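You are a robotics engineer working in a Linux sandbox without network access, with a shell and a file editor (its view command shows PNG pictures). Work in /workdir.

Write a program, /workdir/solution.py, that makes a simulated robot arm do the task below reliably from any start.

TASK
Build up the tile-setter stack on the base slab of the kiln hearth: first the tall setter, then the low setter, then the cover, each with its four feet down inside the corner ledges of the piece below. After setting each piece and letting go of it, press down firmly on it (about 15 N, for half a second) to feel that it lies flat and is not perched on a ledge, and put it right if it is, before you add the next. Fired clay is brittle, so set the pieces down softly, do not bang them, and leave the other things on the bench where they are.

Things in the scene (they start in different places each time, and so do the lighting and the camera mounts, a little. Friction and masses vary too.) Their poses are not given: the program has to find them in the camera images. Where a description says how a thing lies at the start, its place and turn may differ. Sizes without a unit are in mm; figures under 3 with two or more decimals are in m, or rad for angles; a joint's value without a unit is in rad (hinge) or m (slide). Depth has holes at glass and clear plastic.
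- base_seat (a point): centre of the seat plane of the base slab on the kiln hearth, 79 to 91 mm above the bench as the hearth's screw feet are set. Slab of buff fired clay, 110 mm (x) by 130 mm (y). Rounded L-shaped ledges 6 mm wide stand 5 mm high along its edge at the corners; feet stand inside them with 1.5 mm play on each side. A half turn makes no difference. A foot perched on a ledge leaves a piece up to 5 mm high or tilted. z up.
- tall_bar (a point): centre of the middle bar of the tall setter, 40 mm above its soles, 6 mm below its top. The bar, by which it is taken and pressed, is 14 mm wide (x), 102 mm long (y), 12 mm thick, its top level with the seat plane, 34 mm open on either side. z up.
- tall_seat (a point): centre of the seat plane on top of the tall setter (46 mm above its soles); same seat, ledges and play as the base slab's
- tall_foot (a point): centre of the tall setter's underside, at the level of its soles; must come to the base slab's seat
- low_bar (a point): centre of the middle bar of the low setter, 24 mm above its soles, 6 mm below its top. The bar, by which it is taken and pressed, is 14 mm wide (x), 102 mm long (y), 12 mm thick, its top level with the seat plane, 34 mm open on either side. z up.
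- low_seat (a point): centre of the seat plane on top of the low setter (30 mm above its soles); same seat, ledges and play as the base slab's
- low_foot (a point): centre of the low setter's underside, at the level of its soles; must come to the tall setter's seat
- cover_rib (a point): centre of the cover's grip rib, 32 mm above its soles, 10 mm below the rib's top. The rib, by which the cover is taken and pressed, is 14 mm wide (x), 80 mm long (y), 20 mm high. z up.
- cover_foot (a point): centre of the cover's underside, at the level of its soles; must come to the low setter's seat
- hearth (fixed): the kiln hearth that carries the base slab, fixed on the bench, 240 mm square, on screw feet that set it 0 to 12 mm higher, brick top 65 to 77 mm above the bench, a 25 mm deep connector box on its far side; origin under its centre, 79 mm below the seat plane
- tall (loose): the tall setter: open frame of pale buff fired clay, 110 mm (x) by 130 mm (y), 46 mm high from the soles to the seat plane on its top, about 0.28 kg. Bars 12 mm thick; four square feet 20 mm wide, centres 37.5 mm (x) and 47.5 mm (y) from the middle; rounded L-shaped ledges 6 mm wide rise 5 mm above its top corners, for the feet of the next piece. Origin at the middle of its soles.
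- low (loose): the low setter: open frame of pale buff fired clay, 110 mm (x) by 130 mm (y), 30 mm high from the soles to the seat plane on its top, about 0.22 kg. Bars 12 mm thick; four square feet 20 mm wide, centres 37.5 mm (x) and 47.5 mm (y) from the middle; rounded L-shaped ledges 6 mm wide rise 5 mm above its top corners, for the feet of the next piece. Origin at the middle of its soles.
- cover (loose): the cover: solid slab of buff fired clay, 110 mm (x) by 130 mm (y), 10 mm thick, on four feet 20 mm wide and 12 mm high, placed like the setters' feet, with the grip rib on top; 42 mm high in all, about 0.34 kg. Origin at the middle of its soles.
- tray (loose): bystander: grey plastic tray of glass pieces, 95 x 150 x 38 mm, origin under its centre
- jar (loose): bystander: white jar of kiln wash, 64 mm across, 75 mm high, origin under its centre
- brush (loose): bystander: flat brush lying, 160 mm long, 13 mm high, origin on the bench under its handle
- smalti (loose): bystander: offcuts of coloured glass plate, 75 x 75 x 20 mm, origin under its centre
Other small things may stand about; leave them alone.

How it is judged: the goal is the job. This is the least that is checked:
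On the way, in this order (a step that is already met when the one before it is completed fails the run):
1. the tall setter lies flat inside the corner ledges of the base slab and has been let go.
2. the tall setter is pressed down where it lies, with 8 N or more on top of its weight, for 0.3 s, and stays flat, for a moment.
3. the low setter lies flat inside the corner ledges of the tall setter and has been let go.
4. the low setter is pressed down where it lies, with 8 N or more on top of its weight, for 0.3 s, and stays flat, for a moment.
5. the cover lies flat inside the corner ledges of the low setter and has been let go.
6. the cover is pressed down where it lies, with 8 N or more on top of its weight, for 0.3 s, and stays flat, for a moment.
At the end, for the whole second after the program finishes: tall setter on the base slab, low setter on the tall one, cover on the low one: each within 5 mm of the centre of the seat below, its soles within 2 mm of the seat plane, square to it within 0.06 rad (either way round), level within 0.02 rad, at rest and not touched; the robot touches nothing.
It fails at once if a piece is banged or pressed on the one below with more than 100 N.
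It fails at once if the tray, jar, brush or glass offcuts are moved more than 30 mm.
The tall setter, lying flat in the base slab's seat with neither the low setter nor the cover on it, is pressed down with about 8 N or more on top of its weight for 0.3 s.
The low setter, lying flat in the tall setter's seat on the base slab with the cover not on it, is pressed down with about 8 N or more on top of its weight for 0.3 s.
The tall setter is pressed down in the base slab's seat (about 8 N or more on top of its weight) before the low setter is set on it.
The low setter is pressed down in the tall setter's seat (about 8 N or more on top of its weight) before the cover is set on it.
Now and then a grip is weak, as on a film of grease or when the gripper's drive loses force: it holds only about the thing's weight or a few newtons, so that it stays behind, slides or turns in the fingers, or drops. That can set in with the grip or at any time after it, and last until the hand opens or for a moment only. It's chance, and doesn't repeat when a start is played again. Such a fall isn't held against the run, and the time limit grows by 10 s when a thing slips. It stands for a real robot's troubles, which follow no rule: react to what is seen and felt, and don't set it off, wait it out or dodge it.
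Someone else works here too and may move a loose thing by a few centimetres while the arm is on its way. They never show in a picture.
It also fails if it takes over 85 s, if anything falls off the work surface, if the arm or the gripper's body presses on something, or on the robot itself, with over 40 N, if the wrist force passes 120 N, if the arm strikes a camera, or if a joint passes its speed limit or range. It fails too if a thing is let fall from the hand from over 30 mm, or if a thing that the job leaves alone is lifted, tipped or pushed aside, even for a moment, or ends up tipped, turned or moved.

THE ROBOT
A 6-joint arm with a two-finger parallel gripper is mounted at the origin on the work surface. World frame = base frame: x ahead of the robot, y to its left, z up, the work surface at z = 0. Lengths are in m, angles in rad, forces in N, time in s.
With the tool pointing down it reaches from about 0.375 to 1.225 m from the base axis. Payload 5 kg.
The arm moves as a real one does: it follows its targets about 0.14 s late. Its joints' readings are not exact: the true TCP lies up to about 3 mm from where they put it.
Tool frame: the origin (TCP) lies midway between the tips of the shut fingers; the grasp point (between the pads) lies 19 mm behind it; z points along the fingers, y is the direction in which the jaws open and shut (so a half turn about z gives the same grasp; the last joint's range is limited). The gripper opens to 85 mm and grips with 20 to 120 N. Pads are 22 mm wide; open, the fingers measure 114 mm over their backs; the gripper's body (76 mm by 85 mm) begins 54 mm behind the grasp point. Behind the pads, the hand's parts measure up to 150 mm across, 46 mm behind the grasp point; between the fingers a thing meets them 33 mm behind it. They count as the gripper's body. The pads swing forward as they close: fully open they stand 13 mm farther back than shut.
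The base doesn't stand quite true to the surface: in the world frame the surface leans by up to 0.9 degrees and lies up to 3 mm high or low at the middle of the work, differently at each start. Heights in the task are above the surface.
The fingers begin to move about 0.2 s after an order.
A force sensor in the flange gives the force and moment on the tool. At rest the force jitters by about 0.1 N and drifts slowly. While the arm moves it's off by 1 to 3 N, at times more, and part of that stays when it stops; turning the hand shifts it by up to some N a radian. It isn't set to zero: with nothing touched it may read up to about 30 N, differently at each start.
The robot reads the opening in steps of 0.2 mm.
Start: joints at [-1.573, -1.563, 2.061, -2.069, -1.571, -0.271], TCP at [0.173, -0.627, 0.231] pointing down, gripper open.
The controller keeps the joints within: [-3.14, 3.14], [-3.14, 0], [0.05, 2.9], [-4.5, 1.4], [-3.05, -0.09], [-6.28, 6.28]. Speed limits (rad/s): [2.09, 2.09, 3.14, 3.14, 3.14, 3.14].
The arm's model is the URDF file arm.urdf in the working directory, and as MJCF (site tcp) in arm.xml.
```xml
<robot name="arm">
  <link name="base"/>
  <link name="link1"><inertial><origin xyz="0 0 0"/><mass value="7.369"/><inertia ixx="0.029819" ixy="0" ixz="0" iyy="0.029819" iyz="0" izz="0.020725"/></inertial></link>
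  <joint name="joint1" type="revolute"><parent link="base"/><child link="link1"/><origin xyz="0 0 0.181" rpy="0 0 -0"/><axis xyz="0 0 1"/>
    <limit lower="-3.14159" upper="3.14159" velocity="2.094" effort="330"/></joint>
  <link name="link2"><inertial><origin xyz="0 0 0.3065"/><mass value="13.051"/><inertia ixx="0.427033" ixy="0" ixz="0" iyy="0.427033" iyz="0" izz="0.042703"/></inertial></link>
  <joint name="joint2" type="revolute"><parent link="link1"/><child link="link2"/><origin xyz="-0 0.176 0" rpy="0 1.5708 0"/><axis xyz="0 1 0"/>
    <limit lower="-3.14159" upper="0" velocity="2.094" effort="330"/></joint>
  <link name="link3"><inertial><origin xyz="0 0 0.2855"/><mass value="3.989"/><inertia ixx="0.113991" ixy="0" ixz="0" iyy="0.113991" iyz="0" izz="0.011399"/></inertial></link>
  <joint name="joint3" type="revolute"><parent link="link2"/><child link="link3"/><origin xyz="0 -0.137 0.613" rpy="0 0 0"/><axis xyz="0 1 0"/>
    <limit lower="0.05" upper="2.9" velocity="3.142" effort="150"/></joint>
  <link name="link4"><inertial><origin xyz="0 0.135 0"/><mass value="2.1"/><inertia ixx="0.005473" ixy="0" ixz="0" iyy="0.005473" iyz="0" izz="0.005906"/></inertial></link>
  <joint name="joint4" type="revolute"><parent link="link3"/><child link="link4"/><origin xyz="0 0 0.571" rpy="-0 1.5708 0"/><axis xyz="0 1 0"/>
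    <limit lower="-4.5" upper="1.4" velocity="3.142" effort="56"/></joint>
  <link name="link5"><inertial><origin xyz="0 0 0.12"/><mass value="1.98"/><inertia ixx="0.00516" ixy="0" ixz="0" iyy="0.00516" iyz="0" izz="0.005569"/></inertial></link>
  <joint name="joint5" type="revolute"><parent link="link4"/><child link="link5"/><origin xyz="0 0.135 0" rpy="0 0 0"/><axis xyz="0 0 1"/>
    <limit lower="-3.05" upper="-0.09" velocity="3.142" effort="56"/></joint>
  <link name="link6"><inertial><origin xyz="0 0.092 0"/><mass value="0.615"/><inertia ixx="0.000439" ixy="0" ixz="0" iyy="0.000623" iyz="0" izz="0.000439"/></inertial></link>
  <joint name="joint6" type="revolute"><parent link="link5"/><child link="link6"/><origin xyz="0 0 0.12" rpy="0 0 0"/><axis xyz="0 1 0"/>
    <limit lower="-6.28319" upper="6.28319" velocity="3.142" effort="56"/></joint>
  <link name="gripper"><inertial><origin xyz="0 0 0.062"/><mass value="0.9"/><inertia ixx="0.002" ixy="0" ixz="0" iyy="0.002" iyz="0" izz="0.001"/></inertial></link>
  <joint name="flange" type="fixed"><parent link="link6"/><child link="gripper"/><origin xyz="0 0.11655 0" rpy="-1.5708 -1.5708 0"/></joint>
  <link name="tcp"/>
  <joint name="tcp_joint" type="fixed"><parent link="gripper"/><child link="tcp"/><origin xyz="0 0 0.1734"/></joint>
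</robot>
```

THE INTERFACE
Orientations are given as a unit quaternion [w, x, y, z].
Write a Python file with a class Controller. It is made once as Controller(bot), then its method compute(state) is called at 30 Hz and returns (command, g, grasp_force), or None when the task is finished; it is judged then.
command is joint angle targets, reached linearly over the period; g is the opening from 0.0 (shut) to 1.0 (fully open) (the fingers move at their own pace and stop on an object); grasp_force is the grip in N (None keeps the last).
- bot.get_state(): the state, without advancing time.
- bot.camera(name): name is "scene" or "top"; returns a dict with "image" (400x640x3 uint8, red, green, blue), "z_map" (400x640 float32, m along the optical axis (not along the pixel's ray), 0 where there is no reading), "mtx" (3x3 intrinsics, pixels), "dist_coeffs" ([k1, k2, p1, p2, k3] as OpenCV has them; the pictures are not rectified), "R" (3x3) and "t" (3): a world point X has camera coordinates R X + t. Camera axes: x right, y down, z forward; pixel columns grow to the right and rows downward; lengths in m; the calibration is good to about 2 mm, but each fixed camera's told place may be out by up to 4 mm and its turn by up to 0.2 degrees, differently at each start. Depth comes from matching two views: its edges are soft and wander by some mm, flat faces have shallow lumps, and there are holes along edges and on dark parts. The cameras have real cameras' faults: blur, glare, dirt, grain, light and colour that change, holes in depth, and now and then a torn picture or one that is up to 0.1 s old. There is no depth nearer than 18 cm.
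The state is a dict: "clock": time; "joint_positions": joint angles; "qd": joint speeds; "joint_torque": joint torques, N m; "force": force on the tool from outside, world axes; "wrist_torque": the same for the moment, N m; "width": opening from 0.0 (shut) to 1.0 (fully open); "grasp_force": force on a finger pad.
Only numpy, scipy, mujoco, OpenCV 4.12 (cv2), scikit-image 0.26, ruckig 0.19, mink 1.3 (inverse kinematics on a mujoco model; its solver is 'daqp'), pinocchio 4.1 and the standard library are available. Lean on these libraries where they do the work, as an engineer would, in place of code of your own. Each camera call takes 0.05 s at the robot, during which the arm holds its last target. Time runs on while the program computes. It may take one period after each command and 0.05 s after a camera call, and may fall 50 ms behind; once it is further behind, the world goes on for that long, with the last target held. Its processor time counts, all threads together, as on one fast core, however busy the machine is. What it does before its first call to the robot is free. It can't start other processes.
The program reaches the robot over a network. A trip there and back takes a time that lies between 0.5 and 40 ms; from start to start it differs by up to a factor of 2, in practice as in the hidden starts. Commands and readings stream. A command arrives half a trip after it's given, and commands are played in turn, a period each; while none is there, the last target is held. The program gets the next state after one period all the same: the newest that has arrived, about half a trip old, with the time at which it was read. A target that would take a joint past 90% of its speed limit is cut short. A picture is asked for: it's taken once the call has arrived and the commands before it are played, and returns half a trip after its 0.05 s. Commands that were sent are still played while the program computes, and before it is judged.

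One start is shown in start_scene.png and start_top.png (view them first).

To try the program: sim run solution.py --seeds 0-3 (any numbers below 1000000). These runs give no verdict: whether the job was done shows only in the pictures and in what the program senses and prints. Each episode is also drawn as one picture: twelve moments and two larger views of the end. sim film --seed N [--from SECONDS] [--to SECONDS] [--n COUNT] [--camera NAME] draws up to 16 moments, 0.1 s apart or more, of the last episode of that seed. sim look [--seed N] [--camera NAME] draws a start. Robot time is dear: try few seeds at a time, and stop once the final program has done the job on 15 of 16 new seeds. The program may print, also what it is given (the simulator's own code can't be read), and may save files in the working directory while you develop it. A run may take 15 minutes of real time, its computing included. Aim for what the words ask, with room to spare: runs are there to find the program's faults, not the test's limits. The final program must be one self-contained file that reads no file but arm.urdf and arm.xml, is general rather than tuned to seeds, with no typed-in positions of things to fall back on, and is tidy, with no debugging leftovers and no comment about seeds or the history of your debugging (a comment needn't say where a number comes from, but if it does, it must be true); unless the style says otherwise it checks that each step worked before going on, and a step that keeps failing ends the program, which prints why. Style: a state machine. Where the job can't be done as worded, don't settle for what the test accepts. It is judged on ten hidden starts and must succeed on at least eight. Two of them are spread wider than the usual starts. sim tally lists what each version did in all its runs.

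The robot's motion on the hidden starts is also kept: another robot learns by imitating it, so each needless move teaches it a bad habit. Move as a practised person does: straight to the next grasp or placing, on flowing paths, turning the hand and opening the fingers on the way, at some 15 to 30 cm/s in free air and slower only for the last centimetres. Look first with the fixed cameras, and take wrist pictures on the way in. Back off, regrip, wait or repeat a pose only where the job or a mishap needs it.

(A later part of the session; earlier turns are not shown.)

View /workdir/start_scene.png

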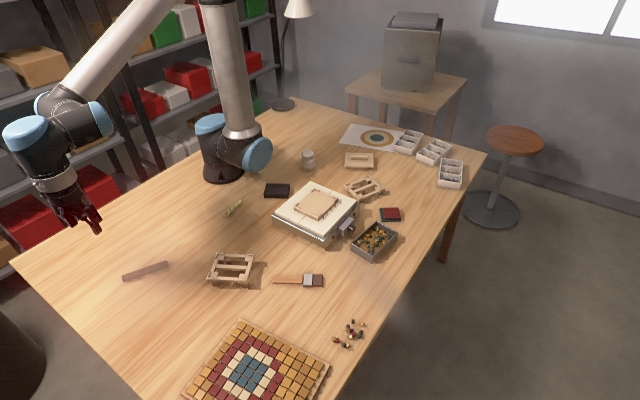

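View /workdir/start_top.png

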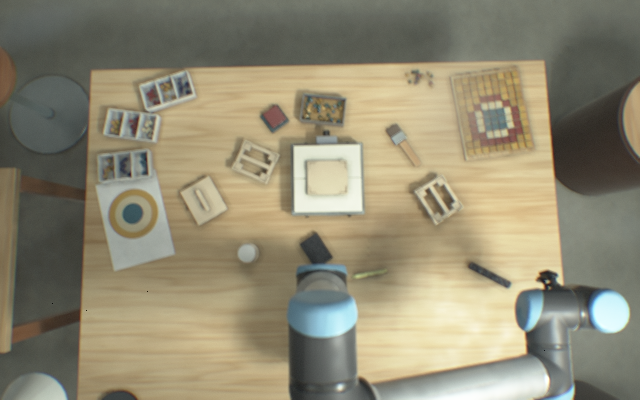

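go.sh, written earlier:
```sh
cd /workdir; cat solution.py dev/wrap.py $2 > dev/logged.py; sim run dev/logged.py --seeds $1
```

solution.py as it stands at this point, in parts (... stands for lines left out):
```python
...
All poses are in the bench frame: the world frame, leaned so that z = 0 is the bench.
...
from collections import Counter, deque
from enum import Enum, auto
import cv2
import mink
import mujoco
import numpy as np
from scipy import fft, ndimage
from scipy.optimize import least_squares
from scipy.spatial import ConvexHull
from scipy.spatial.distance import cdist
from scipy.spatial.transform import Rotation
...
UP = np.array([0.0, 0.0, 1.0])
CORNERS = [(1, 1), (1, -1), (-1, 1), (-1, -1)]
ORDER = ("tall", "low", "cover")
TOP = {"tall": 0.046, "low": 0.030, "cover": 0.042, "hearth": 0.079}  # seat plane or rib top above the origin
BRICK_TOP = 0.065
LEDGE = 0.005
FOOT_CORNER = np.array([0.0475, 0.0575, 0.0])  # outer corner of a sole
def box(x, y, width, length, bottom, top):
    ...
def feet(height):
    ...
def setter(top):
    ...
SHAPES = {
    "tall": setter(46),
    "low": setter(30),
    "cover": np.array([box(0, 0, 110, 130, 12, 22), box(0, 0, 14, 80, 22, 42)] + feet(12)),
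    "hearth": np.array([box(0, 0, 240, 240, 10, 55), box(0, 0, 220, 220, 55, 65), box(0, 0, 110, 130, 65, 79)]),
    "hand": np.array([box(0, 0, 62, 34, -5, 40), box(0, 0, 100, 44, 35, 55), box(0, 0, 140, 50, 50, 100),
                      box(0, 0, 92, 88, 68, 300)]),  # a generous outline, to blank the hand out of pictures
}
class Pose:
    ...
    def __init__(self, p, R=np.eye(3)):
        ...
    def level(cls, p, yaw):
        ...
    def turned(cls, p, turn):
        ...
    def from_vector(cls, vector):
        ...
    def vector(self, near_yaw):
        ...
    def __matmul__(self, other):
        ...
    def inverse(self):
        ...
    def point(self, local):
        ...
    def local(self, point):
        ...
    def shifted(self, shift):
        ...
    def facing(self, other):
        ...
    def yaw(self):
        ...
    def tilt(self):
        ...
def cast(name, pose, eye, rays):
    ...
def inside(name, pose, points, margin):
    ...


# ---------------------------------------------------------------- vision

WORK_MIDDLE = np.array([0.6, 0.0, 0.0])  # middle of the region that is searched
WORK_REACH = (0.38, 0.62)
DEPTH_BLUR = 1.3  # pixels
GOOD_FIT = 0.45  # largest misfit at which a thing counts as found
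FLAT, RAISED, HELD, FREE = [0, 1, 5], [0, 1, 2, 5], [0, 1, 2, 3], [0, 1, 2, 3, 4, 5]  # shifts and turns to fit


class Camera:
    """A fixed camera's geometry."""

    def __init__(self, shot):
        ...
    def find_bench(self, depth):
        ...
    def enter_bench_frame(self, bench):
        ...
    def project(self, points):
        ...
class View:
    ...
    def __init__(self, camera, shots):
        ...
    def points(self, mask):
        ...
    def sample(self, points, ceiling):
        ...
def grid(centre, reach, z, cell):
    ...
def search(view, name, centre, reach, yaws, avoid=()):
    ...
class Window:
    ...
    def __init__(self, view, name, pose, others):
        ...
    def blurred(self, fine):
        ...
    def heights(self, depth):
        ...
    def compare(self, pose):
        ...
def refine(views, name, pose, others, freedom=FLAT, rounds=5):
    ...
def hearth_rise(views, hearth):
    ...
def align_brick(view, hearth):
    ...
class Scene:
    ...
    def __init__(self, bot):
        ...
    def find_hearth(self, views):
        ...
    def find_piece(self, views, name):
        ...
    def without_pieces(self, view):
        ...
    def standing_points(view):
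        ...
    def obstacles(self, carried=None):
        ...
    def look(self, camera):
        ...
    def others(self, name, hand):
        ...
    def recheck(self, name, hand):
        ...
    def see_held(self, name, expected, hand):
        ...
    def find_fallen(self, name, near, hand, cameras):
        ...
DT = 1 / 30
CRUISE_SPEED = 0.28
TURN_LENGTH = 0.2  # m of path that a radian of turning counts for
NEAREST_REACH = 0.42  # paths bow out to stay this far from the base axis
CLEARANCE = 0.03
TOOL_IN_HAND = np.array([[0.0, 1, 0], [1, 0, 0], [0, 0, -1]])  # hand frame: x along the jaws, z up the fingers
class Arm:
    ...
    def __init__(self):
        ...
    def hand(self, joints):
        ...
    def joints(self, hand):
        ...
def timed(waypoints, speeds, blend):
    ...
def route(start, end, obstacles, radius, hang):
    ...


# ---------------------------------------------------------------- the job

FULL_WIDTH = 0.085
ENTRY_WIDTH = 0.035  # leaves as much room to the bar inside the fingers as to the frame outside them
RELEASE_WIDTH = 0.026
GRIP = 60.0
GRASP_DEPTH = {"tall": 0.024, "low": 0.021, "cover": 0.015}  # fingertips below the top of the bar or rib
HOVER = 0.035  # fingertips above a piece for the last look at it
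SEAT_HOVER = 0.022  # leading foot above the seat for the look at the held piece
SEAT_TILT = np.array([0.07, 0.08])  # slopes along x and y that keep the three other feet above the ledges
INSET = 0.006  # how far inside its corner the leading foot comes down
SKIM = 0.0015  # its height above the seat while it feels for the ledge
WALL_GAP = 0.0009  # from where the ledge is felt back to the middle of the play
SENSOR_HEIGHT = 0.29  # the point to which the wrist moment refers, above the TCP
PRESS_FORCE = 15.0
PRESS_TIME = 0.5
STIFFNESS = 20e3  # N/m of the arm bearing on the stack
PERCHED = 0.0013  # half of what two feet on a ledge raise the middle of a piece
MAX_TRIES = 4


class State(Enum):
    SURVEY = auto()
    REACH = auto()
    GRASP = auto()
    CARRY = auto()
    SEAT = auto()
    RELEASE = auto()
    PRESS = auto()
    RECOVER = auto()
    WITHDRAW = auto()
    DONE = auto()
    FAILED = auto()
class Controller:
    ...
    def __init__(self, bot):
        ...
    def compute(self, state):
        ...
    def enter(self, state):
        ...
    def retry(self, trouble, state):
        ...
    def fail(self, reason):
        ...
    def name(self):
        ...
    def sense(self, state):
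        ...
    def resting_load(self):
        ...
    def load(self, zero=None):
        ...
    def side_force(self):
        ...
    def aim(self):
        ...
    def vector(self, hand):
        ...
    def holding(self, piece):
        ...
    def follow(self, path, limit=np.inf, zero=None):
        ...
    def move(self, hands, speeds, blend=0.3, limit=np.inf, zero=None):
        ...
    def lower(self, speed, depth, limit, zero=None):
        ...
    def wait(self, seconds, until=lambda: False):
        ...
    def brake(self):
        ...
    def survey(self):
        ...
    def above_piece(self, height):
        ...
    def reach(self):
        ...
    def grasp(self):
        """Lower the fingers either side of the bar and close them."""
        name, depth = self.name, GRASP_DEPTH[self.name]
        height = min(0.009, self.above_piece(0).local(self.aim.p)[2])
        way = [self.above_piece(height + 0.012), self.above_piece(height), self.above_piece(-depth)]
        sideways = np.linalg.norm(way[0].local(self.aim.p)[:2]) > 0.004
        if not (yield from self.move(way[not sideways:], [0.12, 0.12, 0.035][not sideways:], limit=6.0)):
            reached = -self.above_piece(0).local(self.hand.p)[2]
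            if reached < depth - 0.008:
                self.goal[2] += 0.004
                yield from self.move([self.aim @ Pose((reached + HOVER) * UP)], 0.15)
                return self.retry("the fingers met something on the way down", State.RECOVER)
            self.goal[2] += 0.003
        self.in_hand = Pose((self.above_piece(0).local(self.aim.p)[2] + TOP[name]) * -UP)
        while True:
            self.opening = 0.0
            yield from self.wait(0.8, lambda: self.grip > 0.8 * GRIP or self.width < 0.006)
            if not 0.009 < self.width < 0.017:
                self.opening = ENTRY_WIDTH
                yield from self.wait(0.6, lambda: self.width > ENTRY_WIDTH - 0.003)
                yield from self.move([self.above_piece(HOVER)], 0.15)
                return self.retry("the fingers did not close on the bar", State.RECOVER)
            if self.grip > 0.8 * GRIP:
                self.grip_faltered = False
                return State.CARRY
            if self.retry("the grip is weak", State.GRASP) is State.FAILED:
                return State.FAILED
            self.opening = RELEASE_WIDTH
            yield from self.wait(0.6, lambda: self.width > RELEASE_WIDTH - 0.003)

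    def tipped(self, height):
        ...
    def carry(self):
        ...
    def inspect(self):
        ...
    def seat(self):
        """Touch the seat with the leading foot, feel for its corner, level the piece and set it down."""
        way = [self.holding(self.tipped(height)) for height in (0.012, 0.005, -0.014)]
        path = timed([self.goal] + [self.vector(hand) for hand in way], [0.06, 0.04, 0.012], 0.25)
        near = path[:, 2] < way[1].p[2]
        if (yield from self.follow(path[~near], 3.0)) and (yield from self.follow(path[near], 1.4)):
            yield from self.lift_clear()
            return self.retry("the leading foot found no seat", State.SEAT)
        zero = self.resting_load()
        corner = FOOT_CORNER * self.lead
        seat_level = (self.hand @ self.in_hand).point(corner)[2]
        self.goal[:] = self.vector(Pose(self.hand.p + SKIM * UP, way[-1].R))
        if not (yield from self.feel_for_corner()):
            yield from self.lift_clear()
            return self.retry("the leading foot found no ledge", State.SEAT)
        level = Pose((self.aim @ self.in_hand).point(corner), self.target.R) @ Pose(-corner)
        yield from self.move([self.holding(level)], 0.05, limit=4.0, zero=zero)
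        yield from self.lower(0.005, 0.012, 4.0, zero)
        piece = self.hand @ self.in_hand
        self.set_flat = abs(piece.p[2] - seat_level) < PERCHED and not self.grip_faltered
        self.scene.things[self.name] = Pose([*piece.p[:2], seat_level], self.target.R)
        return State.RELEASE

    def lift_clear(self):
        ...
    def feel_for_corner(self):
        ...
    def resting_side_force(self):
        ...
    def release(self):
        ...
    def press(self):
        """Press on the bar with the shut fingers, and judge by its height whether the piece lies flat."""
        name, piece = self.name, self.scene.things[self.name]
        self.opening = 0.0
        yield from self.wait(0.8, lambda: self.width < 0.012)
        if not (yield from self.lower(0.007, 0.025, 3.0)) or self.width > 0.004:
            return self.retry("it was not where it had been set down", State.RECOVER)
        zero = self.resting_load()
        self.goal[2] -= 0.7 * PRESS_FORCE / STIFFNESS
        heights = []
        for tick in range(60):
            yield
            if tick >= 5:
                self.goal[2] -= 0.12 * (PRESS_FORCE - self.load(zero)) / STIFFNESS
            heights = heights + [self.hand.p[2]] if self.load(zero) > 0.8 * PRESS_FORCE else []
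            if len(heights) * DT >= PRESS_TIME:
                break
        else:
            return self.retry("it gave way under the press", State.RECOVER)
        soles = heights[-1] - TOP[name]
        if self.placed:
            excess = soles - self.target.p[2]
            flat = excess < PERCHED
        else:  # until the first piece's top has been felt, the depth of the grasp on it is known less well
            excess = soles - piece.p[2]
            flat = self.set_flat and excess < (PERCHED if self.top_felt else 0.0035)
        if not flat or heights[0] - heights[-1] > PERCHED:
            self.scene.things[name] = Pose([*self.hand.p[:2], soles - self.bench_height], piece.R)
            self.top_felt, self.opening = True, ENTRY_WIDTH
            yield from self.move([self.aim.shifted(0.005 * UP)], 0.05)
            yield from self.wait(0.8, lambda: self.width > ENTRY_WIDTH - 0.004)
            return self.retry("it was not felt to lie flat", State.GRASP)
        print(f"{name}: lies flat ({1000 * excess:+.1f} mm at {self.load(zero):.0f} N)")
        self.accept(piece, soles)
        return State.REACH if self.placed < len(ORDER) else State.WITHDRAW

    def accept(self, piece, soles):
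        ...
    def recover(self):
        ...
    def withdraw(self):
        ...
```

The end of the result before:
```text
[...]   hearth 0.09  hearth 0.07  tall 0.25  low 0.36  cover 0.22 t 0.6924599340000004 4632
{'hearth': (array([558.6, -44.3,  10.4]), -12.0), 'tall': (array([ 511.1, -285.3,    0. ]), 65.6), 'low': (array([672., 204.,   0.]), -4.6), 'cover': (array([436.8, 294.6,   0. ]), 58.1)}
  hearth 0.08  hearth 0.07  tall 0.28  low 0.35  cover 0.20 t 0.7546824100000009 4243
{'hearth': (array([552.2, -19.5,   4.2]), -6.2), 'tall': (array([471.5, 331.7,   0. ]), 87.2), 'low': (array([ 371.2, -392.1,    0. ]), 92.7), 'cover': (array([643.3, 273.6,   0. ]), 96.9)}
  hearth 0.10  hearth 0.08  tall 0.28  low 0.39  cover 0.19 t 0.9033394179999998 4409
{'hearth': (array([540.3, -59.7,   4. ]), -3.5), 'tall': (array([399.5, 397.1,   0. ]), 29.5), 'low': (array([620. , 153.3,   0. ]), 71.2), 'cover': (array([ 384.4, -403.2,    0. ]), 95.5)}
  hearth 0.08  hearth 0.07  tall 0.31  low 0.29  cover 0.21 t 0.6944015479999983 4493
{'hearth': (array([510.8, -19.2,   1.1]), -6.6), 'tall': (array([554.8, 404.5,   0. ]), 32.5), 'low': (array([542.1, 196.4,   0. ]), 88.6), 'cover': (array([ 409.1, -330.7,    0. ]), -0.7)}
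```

```bash
cd /workdir; sh dev/go.sh 3 && python dev/plot.py data/r0.pkl
```

View /workdir/pics/a.png

```text
seed 3: ran (53.3 s, 0.36 s of it while the program computed)
  peaks (forces smoothed over 0.04 s; joint_speed as a share of its limit): {'wrist_N': 16.84, 'joint_speed': 0.32}; upsets: ['tall was moved 25 mm at 3.6 s']
  printed:
    tall: it has been moved
       [9.1] held raw [ 5.3  4.3 -0.5] pitch 0.000 applied [3.2 2.6 0. ]
       [10.3] touch dz -1.4 slid-inset [-1.   2.4] True 1.4s lead [-1. -1.]
       [12.4] set dz 2.7 False tilt 0.017 hand-hearth [2.3 5.4]
       [16.5] tall: it was not felt to lie flat
       [18.5] held raw [ 4.4  0.4 -2.9] pitch 0.013 applied [2.6 0.2 0. ]
       [19.8] touch dz -2.8 slid-inset [-0.4  5.4] True 1.7s lead [-1. -1.]
       [22.6] set dz 0.9 True tilt 0.000 hand-hearth [2.  5.8]
    tall: lies flat (+0.7 mm at 15 N)
       bench -2.1 planes [1.0, -7.3] rise 9.1
       [32.4] held raw [5.3 2.4 1. ] pitch 0.040 applied [ 3.6 -1.9  0. ]
       [33.4] touch dz 0.5 slid-inset [ 0.5 -1.8] True 1.3s lead [-1. -1.]
       [35.9] set dz -0.0 True tilt 0.000 hand-hearth [3.3 2. ]
    low: lies flat (+0.0 mm at 14 N)
       [44.6] held raw [1.  1.8 2.7] pitch -0.039 applied [ 0.7 -1.2  0. ]
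       [45.6] touch dz 1.4 slid-inset [ 4.5 -1.7] True 1.7s lead [-1. -1.]
       [48.4] set dz 0.5 True tilt 0.000 hand-hearth [4.6 1.1]
    cover: lies flat (+0.1 mm at 14 N)
    The stack is complete
       log 0
seed 3 drawn, picture: /workdir/pics/film_11_3.png
1 run
```

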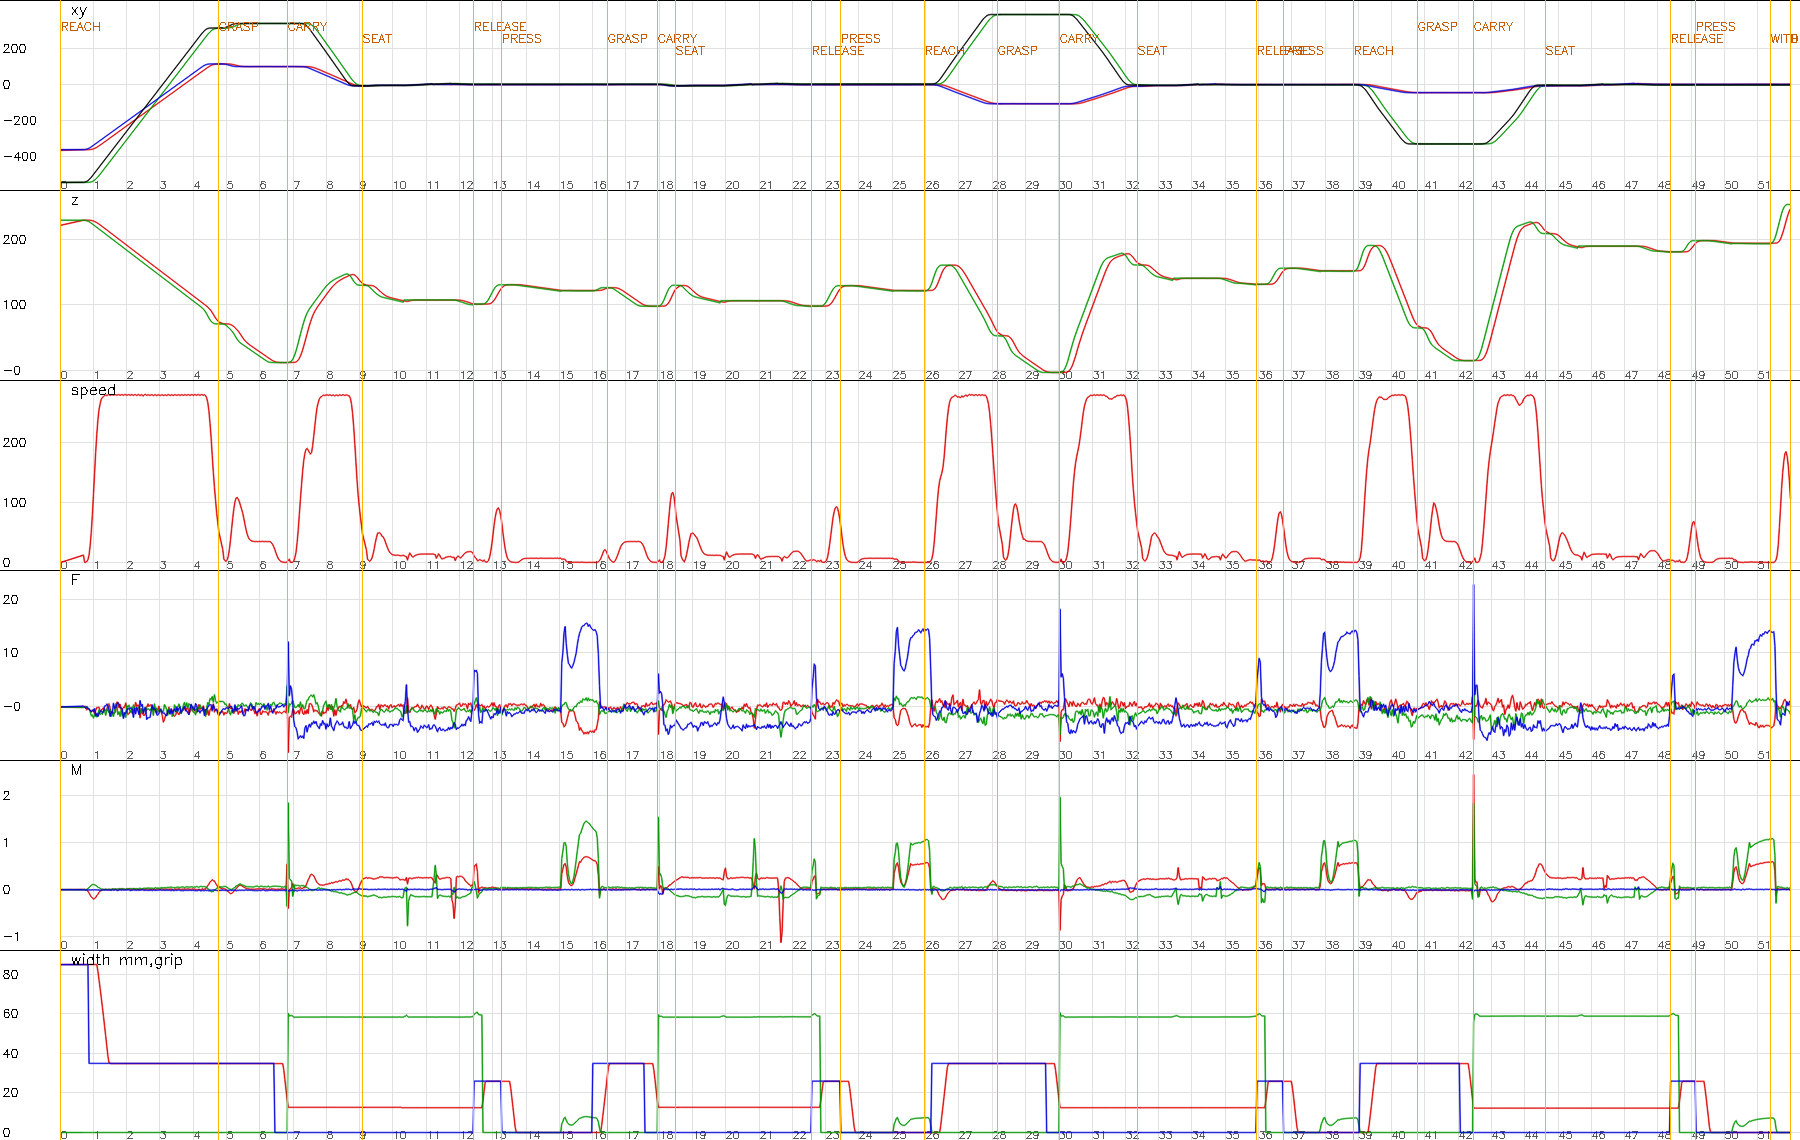

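```bash
cd /workdir; python dev/plot.py data/r0.pkl 9 13.5; cp pics/a.png pics/b.png;  python dev/plot.py data/r0.pkl 44.5 49
```

View /workdir/pics/b.png

View /workdir/pics/a.png

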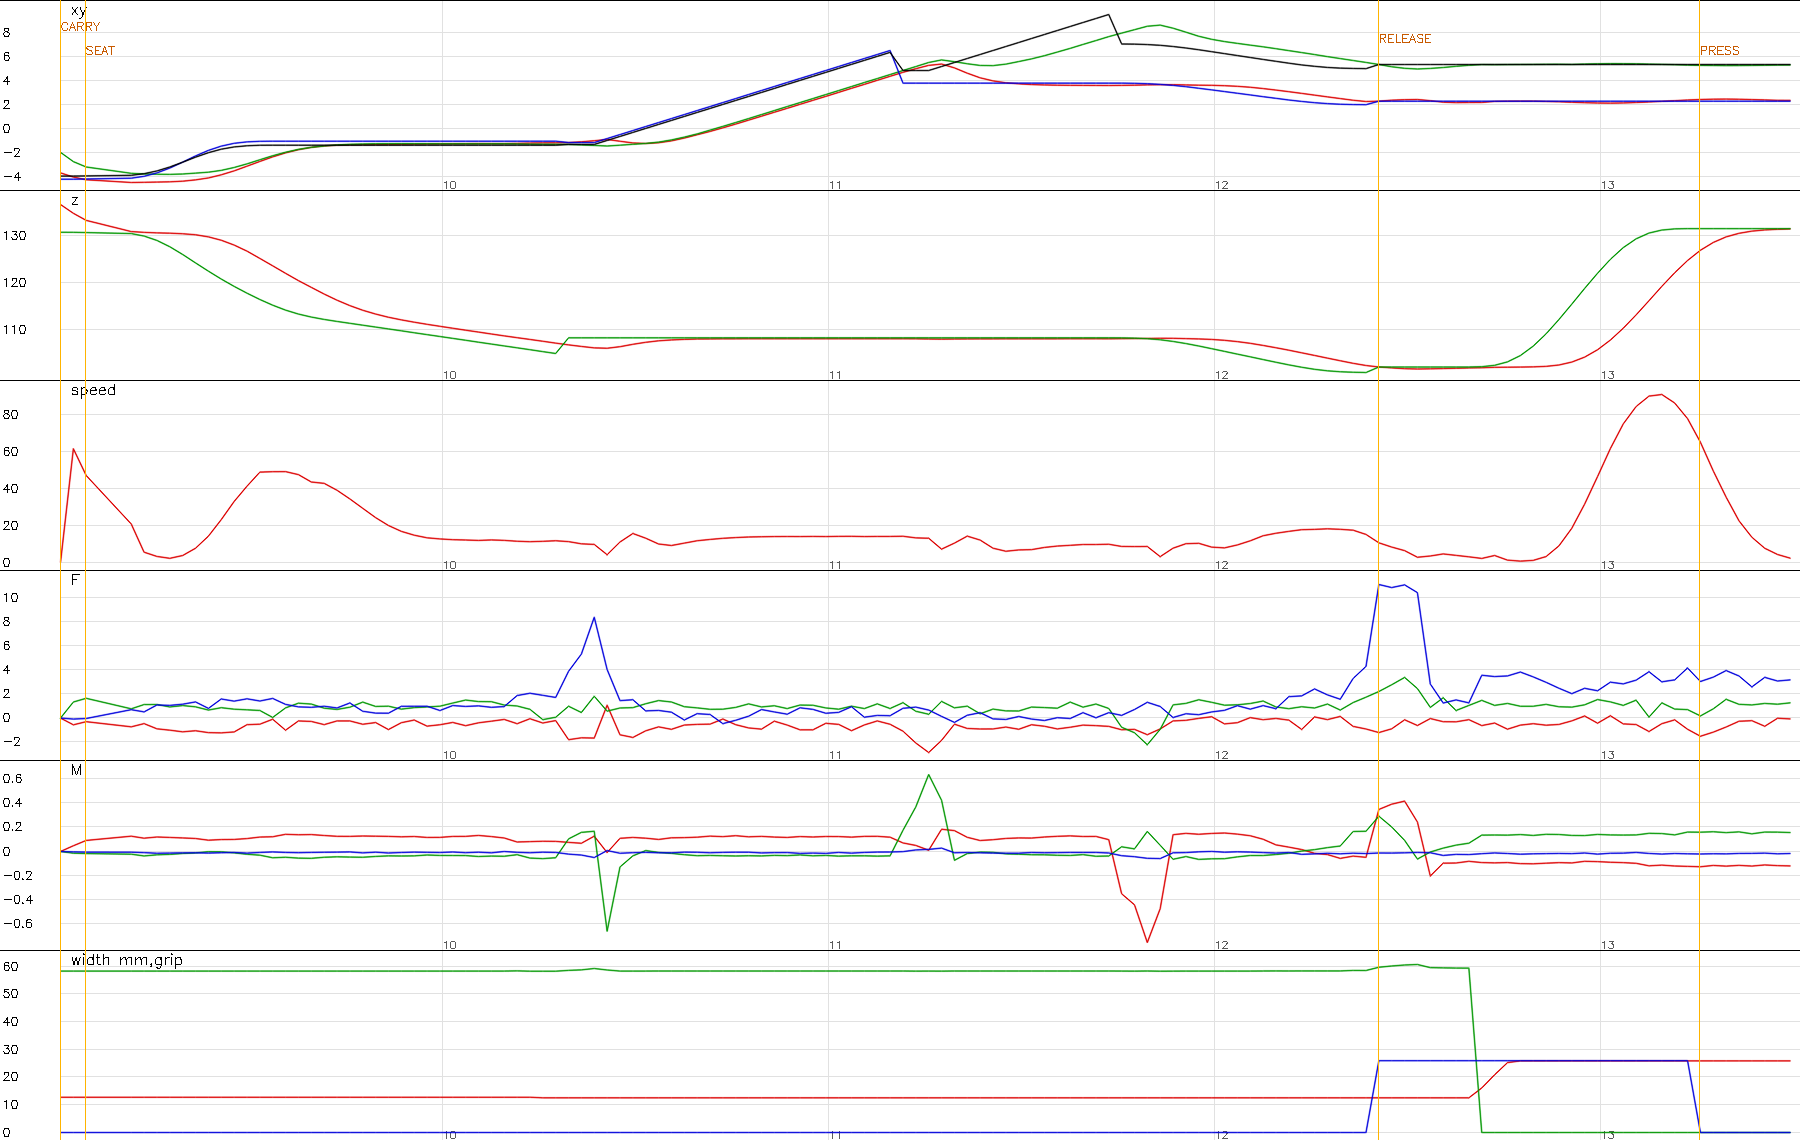

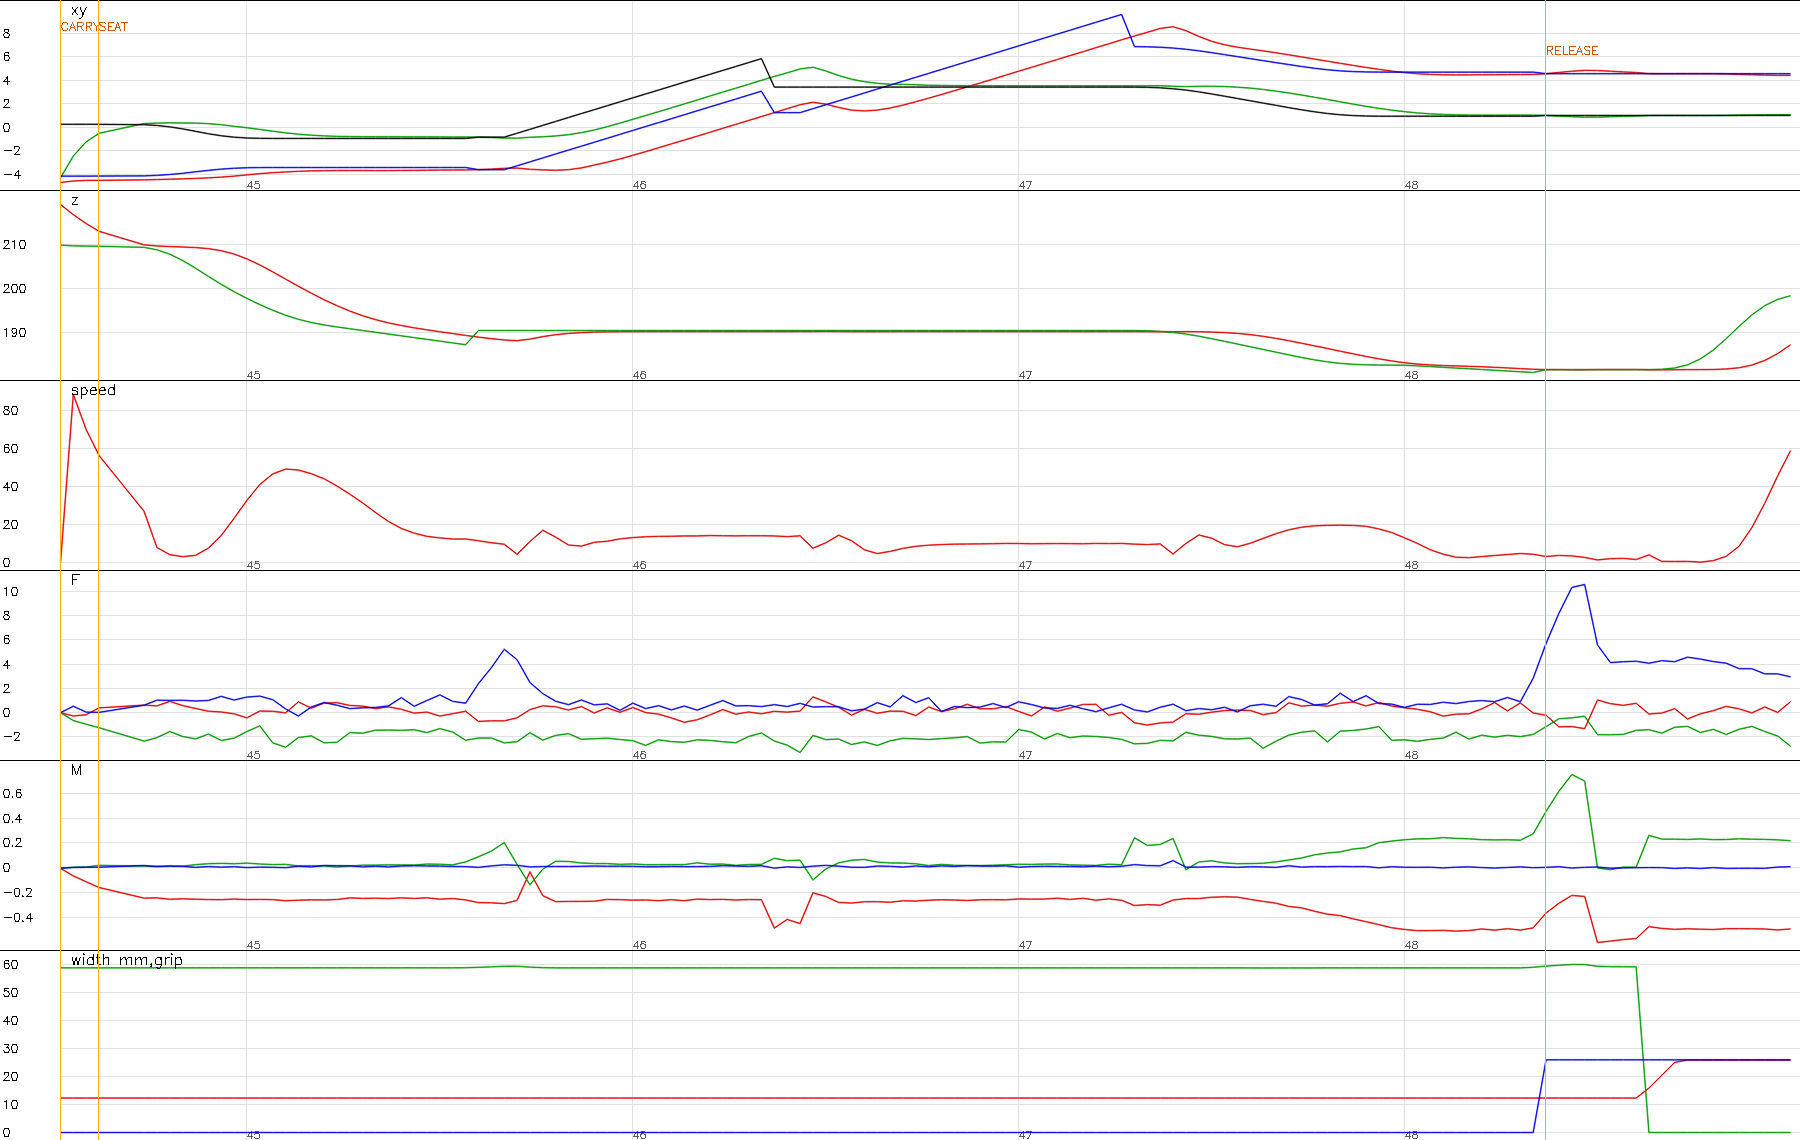

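```bash
cd /workdir; python - <<'E'
s=open('solution.py').read()
s=s.replace("""            self.opening = 0.0
            yield from self.wait(0.8, lambda: self.grip > 0.8 * GRIP or self.width < 0.006)
""","""            while self.opening > 0.011:
                self.opening -= CLOSING_SPEED * DT
                yield
            self.opening = 0.0
            yield from self.wait(0.8, lambda: self.grip > 0.8 * GRIP or self.width < 0.006)
""")
s=s.replace("GRIP = 60.0\n","CLOSING_SPEED = 0.06\nGRIP = 60.0\n")
s=s.replace("self.goal[2] -= 0.7 * PRESS_FORCE / STIFFNESS","self.goal[2] -= PRESS_FORCE / STIFFNESS").replace("STIFFNESS = 20e3","STIFFNESS = 15e3")
s=s.replace("abs(piece.p[2] - seat_level) < PERCHED and","abs(piece.p[2] - seat_level - 0.0005) < PERCHED and")
s=s.replace("GOOD_FIT = 0.45","GOOD_FIT = 0.5")
open('solution.py','w').write(s)
E
sh dev/go.sh 0-2
```

```text
seed 0: ran (42.57 s, 0.59 s of it while the program computed)
  peaks (forces smoothed over 0.04 s; joint_speed as a share of its limit): {'wrist_N': 15.65, 'joint_speed': 0.35}
  printed:
       [9.7] held raw [ 2.   1.3 -1. ] pitch 0.004 applied [1.2 0.8 0. ]
       [10.8] touch dz 0.3 slid-inset [-0.1  4.2] True 1.6s lead [-1. -1.]
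       [13.5] set dz 0.4 True tilt 0.000 hand-hearth [0.9 5. ]
    tall: lies flat (+0.8 mm at 15 N)
       bench 1.2 planes [1.0, 7.1] rise 1.1
       [22.5] held raw [ 1.  -0.  -1.5] pitch -0.002 applied [ 0.8 -2.6  0. ]
       [23.8] touch dz -1.7 slid-inset [1.9 0.5] True 1.4s lead [-1. -1.]
       [26.1] set dz 1.3 True tilt 0.001 hand-hearth [2.1 2.2]
    low: lies flat (+0.1 mm at 15 N)
       [34.4] held raw [ 1.9  2.4 -2.1] pitch 0.033 applied [ 0.3 -1.4  0. ]
       [35.5] touch dz -0.2 slid-inset [ 1.4 -0.2] True 1.4s lead [-1. -1.]
       [38.0] set dz 0.5 True tilt 0.000 hand-hearth [2.8 3.3]
    cover: lies flat (+0.0 mm at 15 N)
    The stack is complete
       log 3
seed 1: ran (40.35 s, 0.52 s of it while the program computed)
  peaks (forces smoothed over 0.04 s; joint_speed as a share of its limit): {'wrist_N': 15.3, 'joint_speed': 0.58}
  printed:
       [7.1] held raw [ 1.  -2.2  2.6] pitch -0.005 applied [ 0.6 -1.3  0. ]
       [8.3] touch dz -1.1 slid-inset [2.2 1.1] True 1.4s lead [-1. -1.]
       [10.7] set dz 0.9 True tilt 0.000 hand-hearth [ 2.6 -0.2]
    tall: lies flat (-0.2 mm at 15 N)
       bench -1.3 planes [3.6, -5.0] rise 1.5
    low: it may have moved in the fingers
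       [19.9] held raw [ 4.9 -1.  -5.5] pitch 0.110 applied [ 3.  -2.2 -5.3]
       [21.3] touch dz -1.4 slid-inset [16. 16.] False 2.3s lead [-1. -1.]
       [24.6] held raw [-1.3  0.7  3.6] pitch -0.083 applied [-2.  -0.3 -0. ]
       [24.6] low: the leading foot found no ledge
       [25.9] touch dz -1.4 slid-inset [16. 16.] False 2.3s lead [-1. -1.]
       [29.2] held raw [ 0.5 -2.5  1.7] pitch -0.081 applied [-0.9 -2.2  0. ]
       [29.2] low: the leading foot found no ledge
       [30.5] touch dz -1.8 slid-inset [16. 16.] False 2.3s lead [-1. -1.]
       [33.8] held raw [ 2.8  4.1 -5.9] pitch 0.030 applied [0.5 1.8 0. ]
       [33.8] low: the leading foot found no ledge
       [35.4] touch dz -6.5 slid-inset [-6.8 16.3] False 2.5s lead [-1. -1.]
       [39.0] held raw [2.4 1.3 2.7] pitch -0.098 applied [0.3 0.1 0. ]
       [39.0] Stopped at the low piece: the leading foot found no ledge, 4 times
       log 1
seed 2: ran (42.01 s, 0.67 s of it while the program computed)
  peaks (forces smoothed over 0.04 s; joint_speed as a share of its limit): {'wrist_N': 18.38, 'joint_speed': 0.4}; upsets: ['tall was moved 19 mm at 4.5 s']
  printed:
    tall: it has been moved
       [9.9] held raw [ 0.1 -5.2 -0.2] pitch -0.028 applied [ 0.1 -3.1  0. ]
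       [10.8] touch dz 2.3 slid-inset [-1.   3.1] True 1.5s lead [1. 1.]
       [13.4] set dz 0.6 True tilt 0.000 hand-hearth [-1.3  6.3]
    tall: lies flat (-2.3 mm at 14 N)
       bench 0.1 planes [4.9, 1.2] rise 8.7
       [22.6] held raw [0.6 4.1 0.5] pitch 0.029 applied [-0.4  7.3  0. ]
       [23.7] touch dz 1.0 slid-inset [1.4 3.8] True 1.6s lead [1. 1.]
       [26.1] set dz 1.6 True tilt 0.003 hand-hearth [ 0.2 -0.3]
    low: lies flat (+0.1 mm at 15 N)
       [34.2] held raw [ 2.  -2.9  3.8] pitch 0.052 applied [1.  2.5 0. ]
       [35.3] touch dz -0.7 slid-inset [ 3.2 -1.7] True 1.6s lead [1. 1.]
       [37.7] set dz 1.4 True tilt 0.002 hand-hearth [1.5 2.9]
    cover: lies flat (+0.1 mm at 15 N)
    The stack is complete
       log 2
seed 0 drawn, picture: /workdir/pics/film_14_0.png
seed 1 drawn, picture: /workdir/pics/film_14_1.png
seed 2 drawn, picture: /workdir/pics/film_14_2.png
3 run
```

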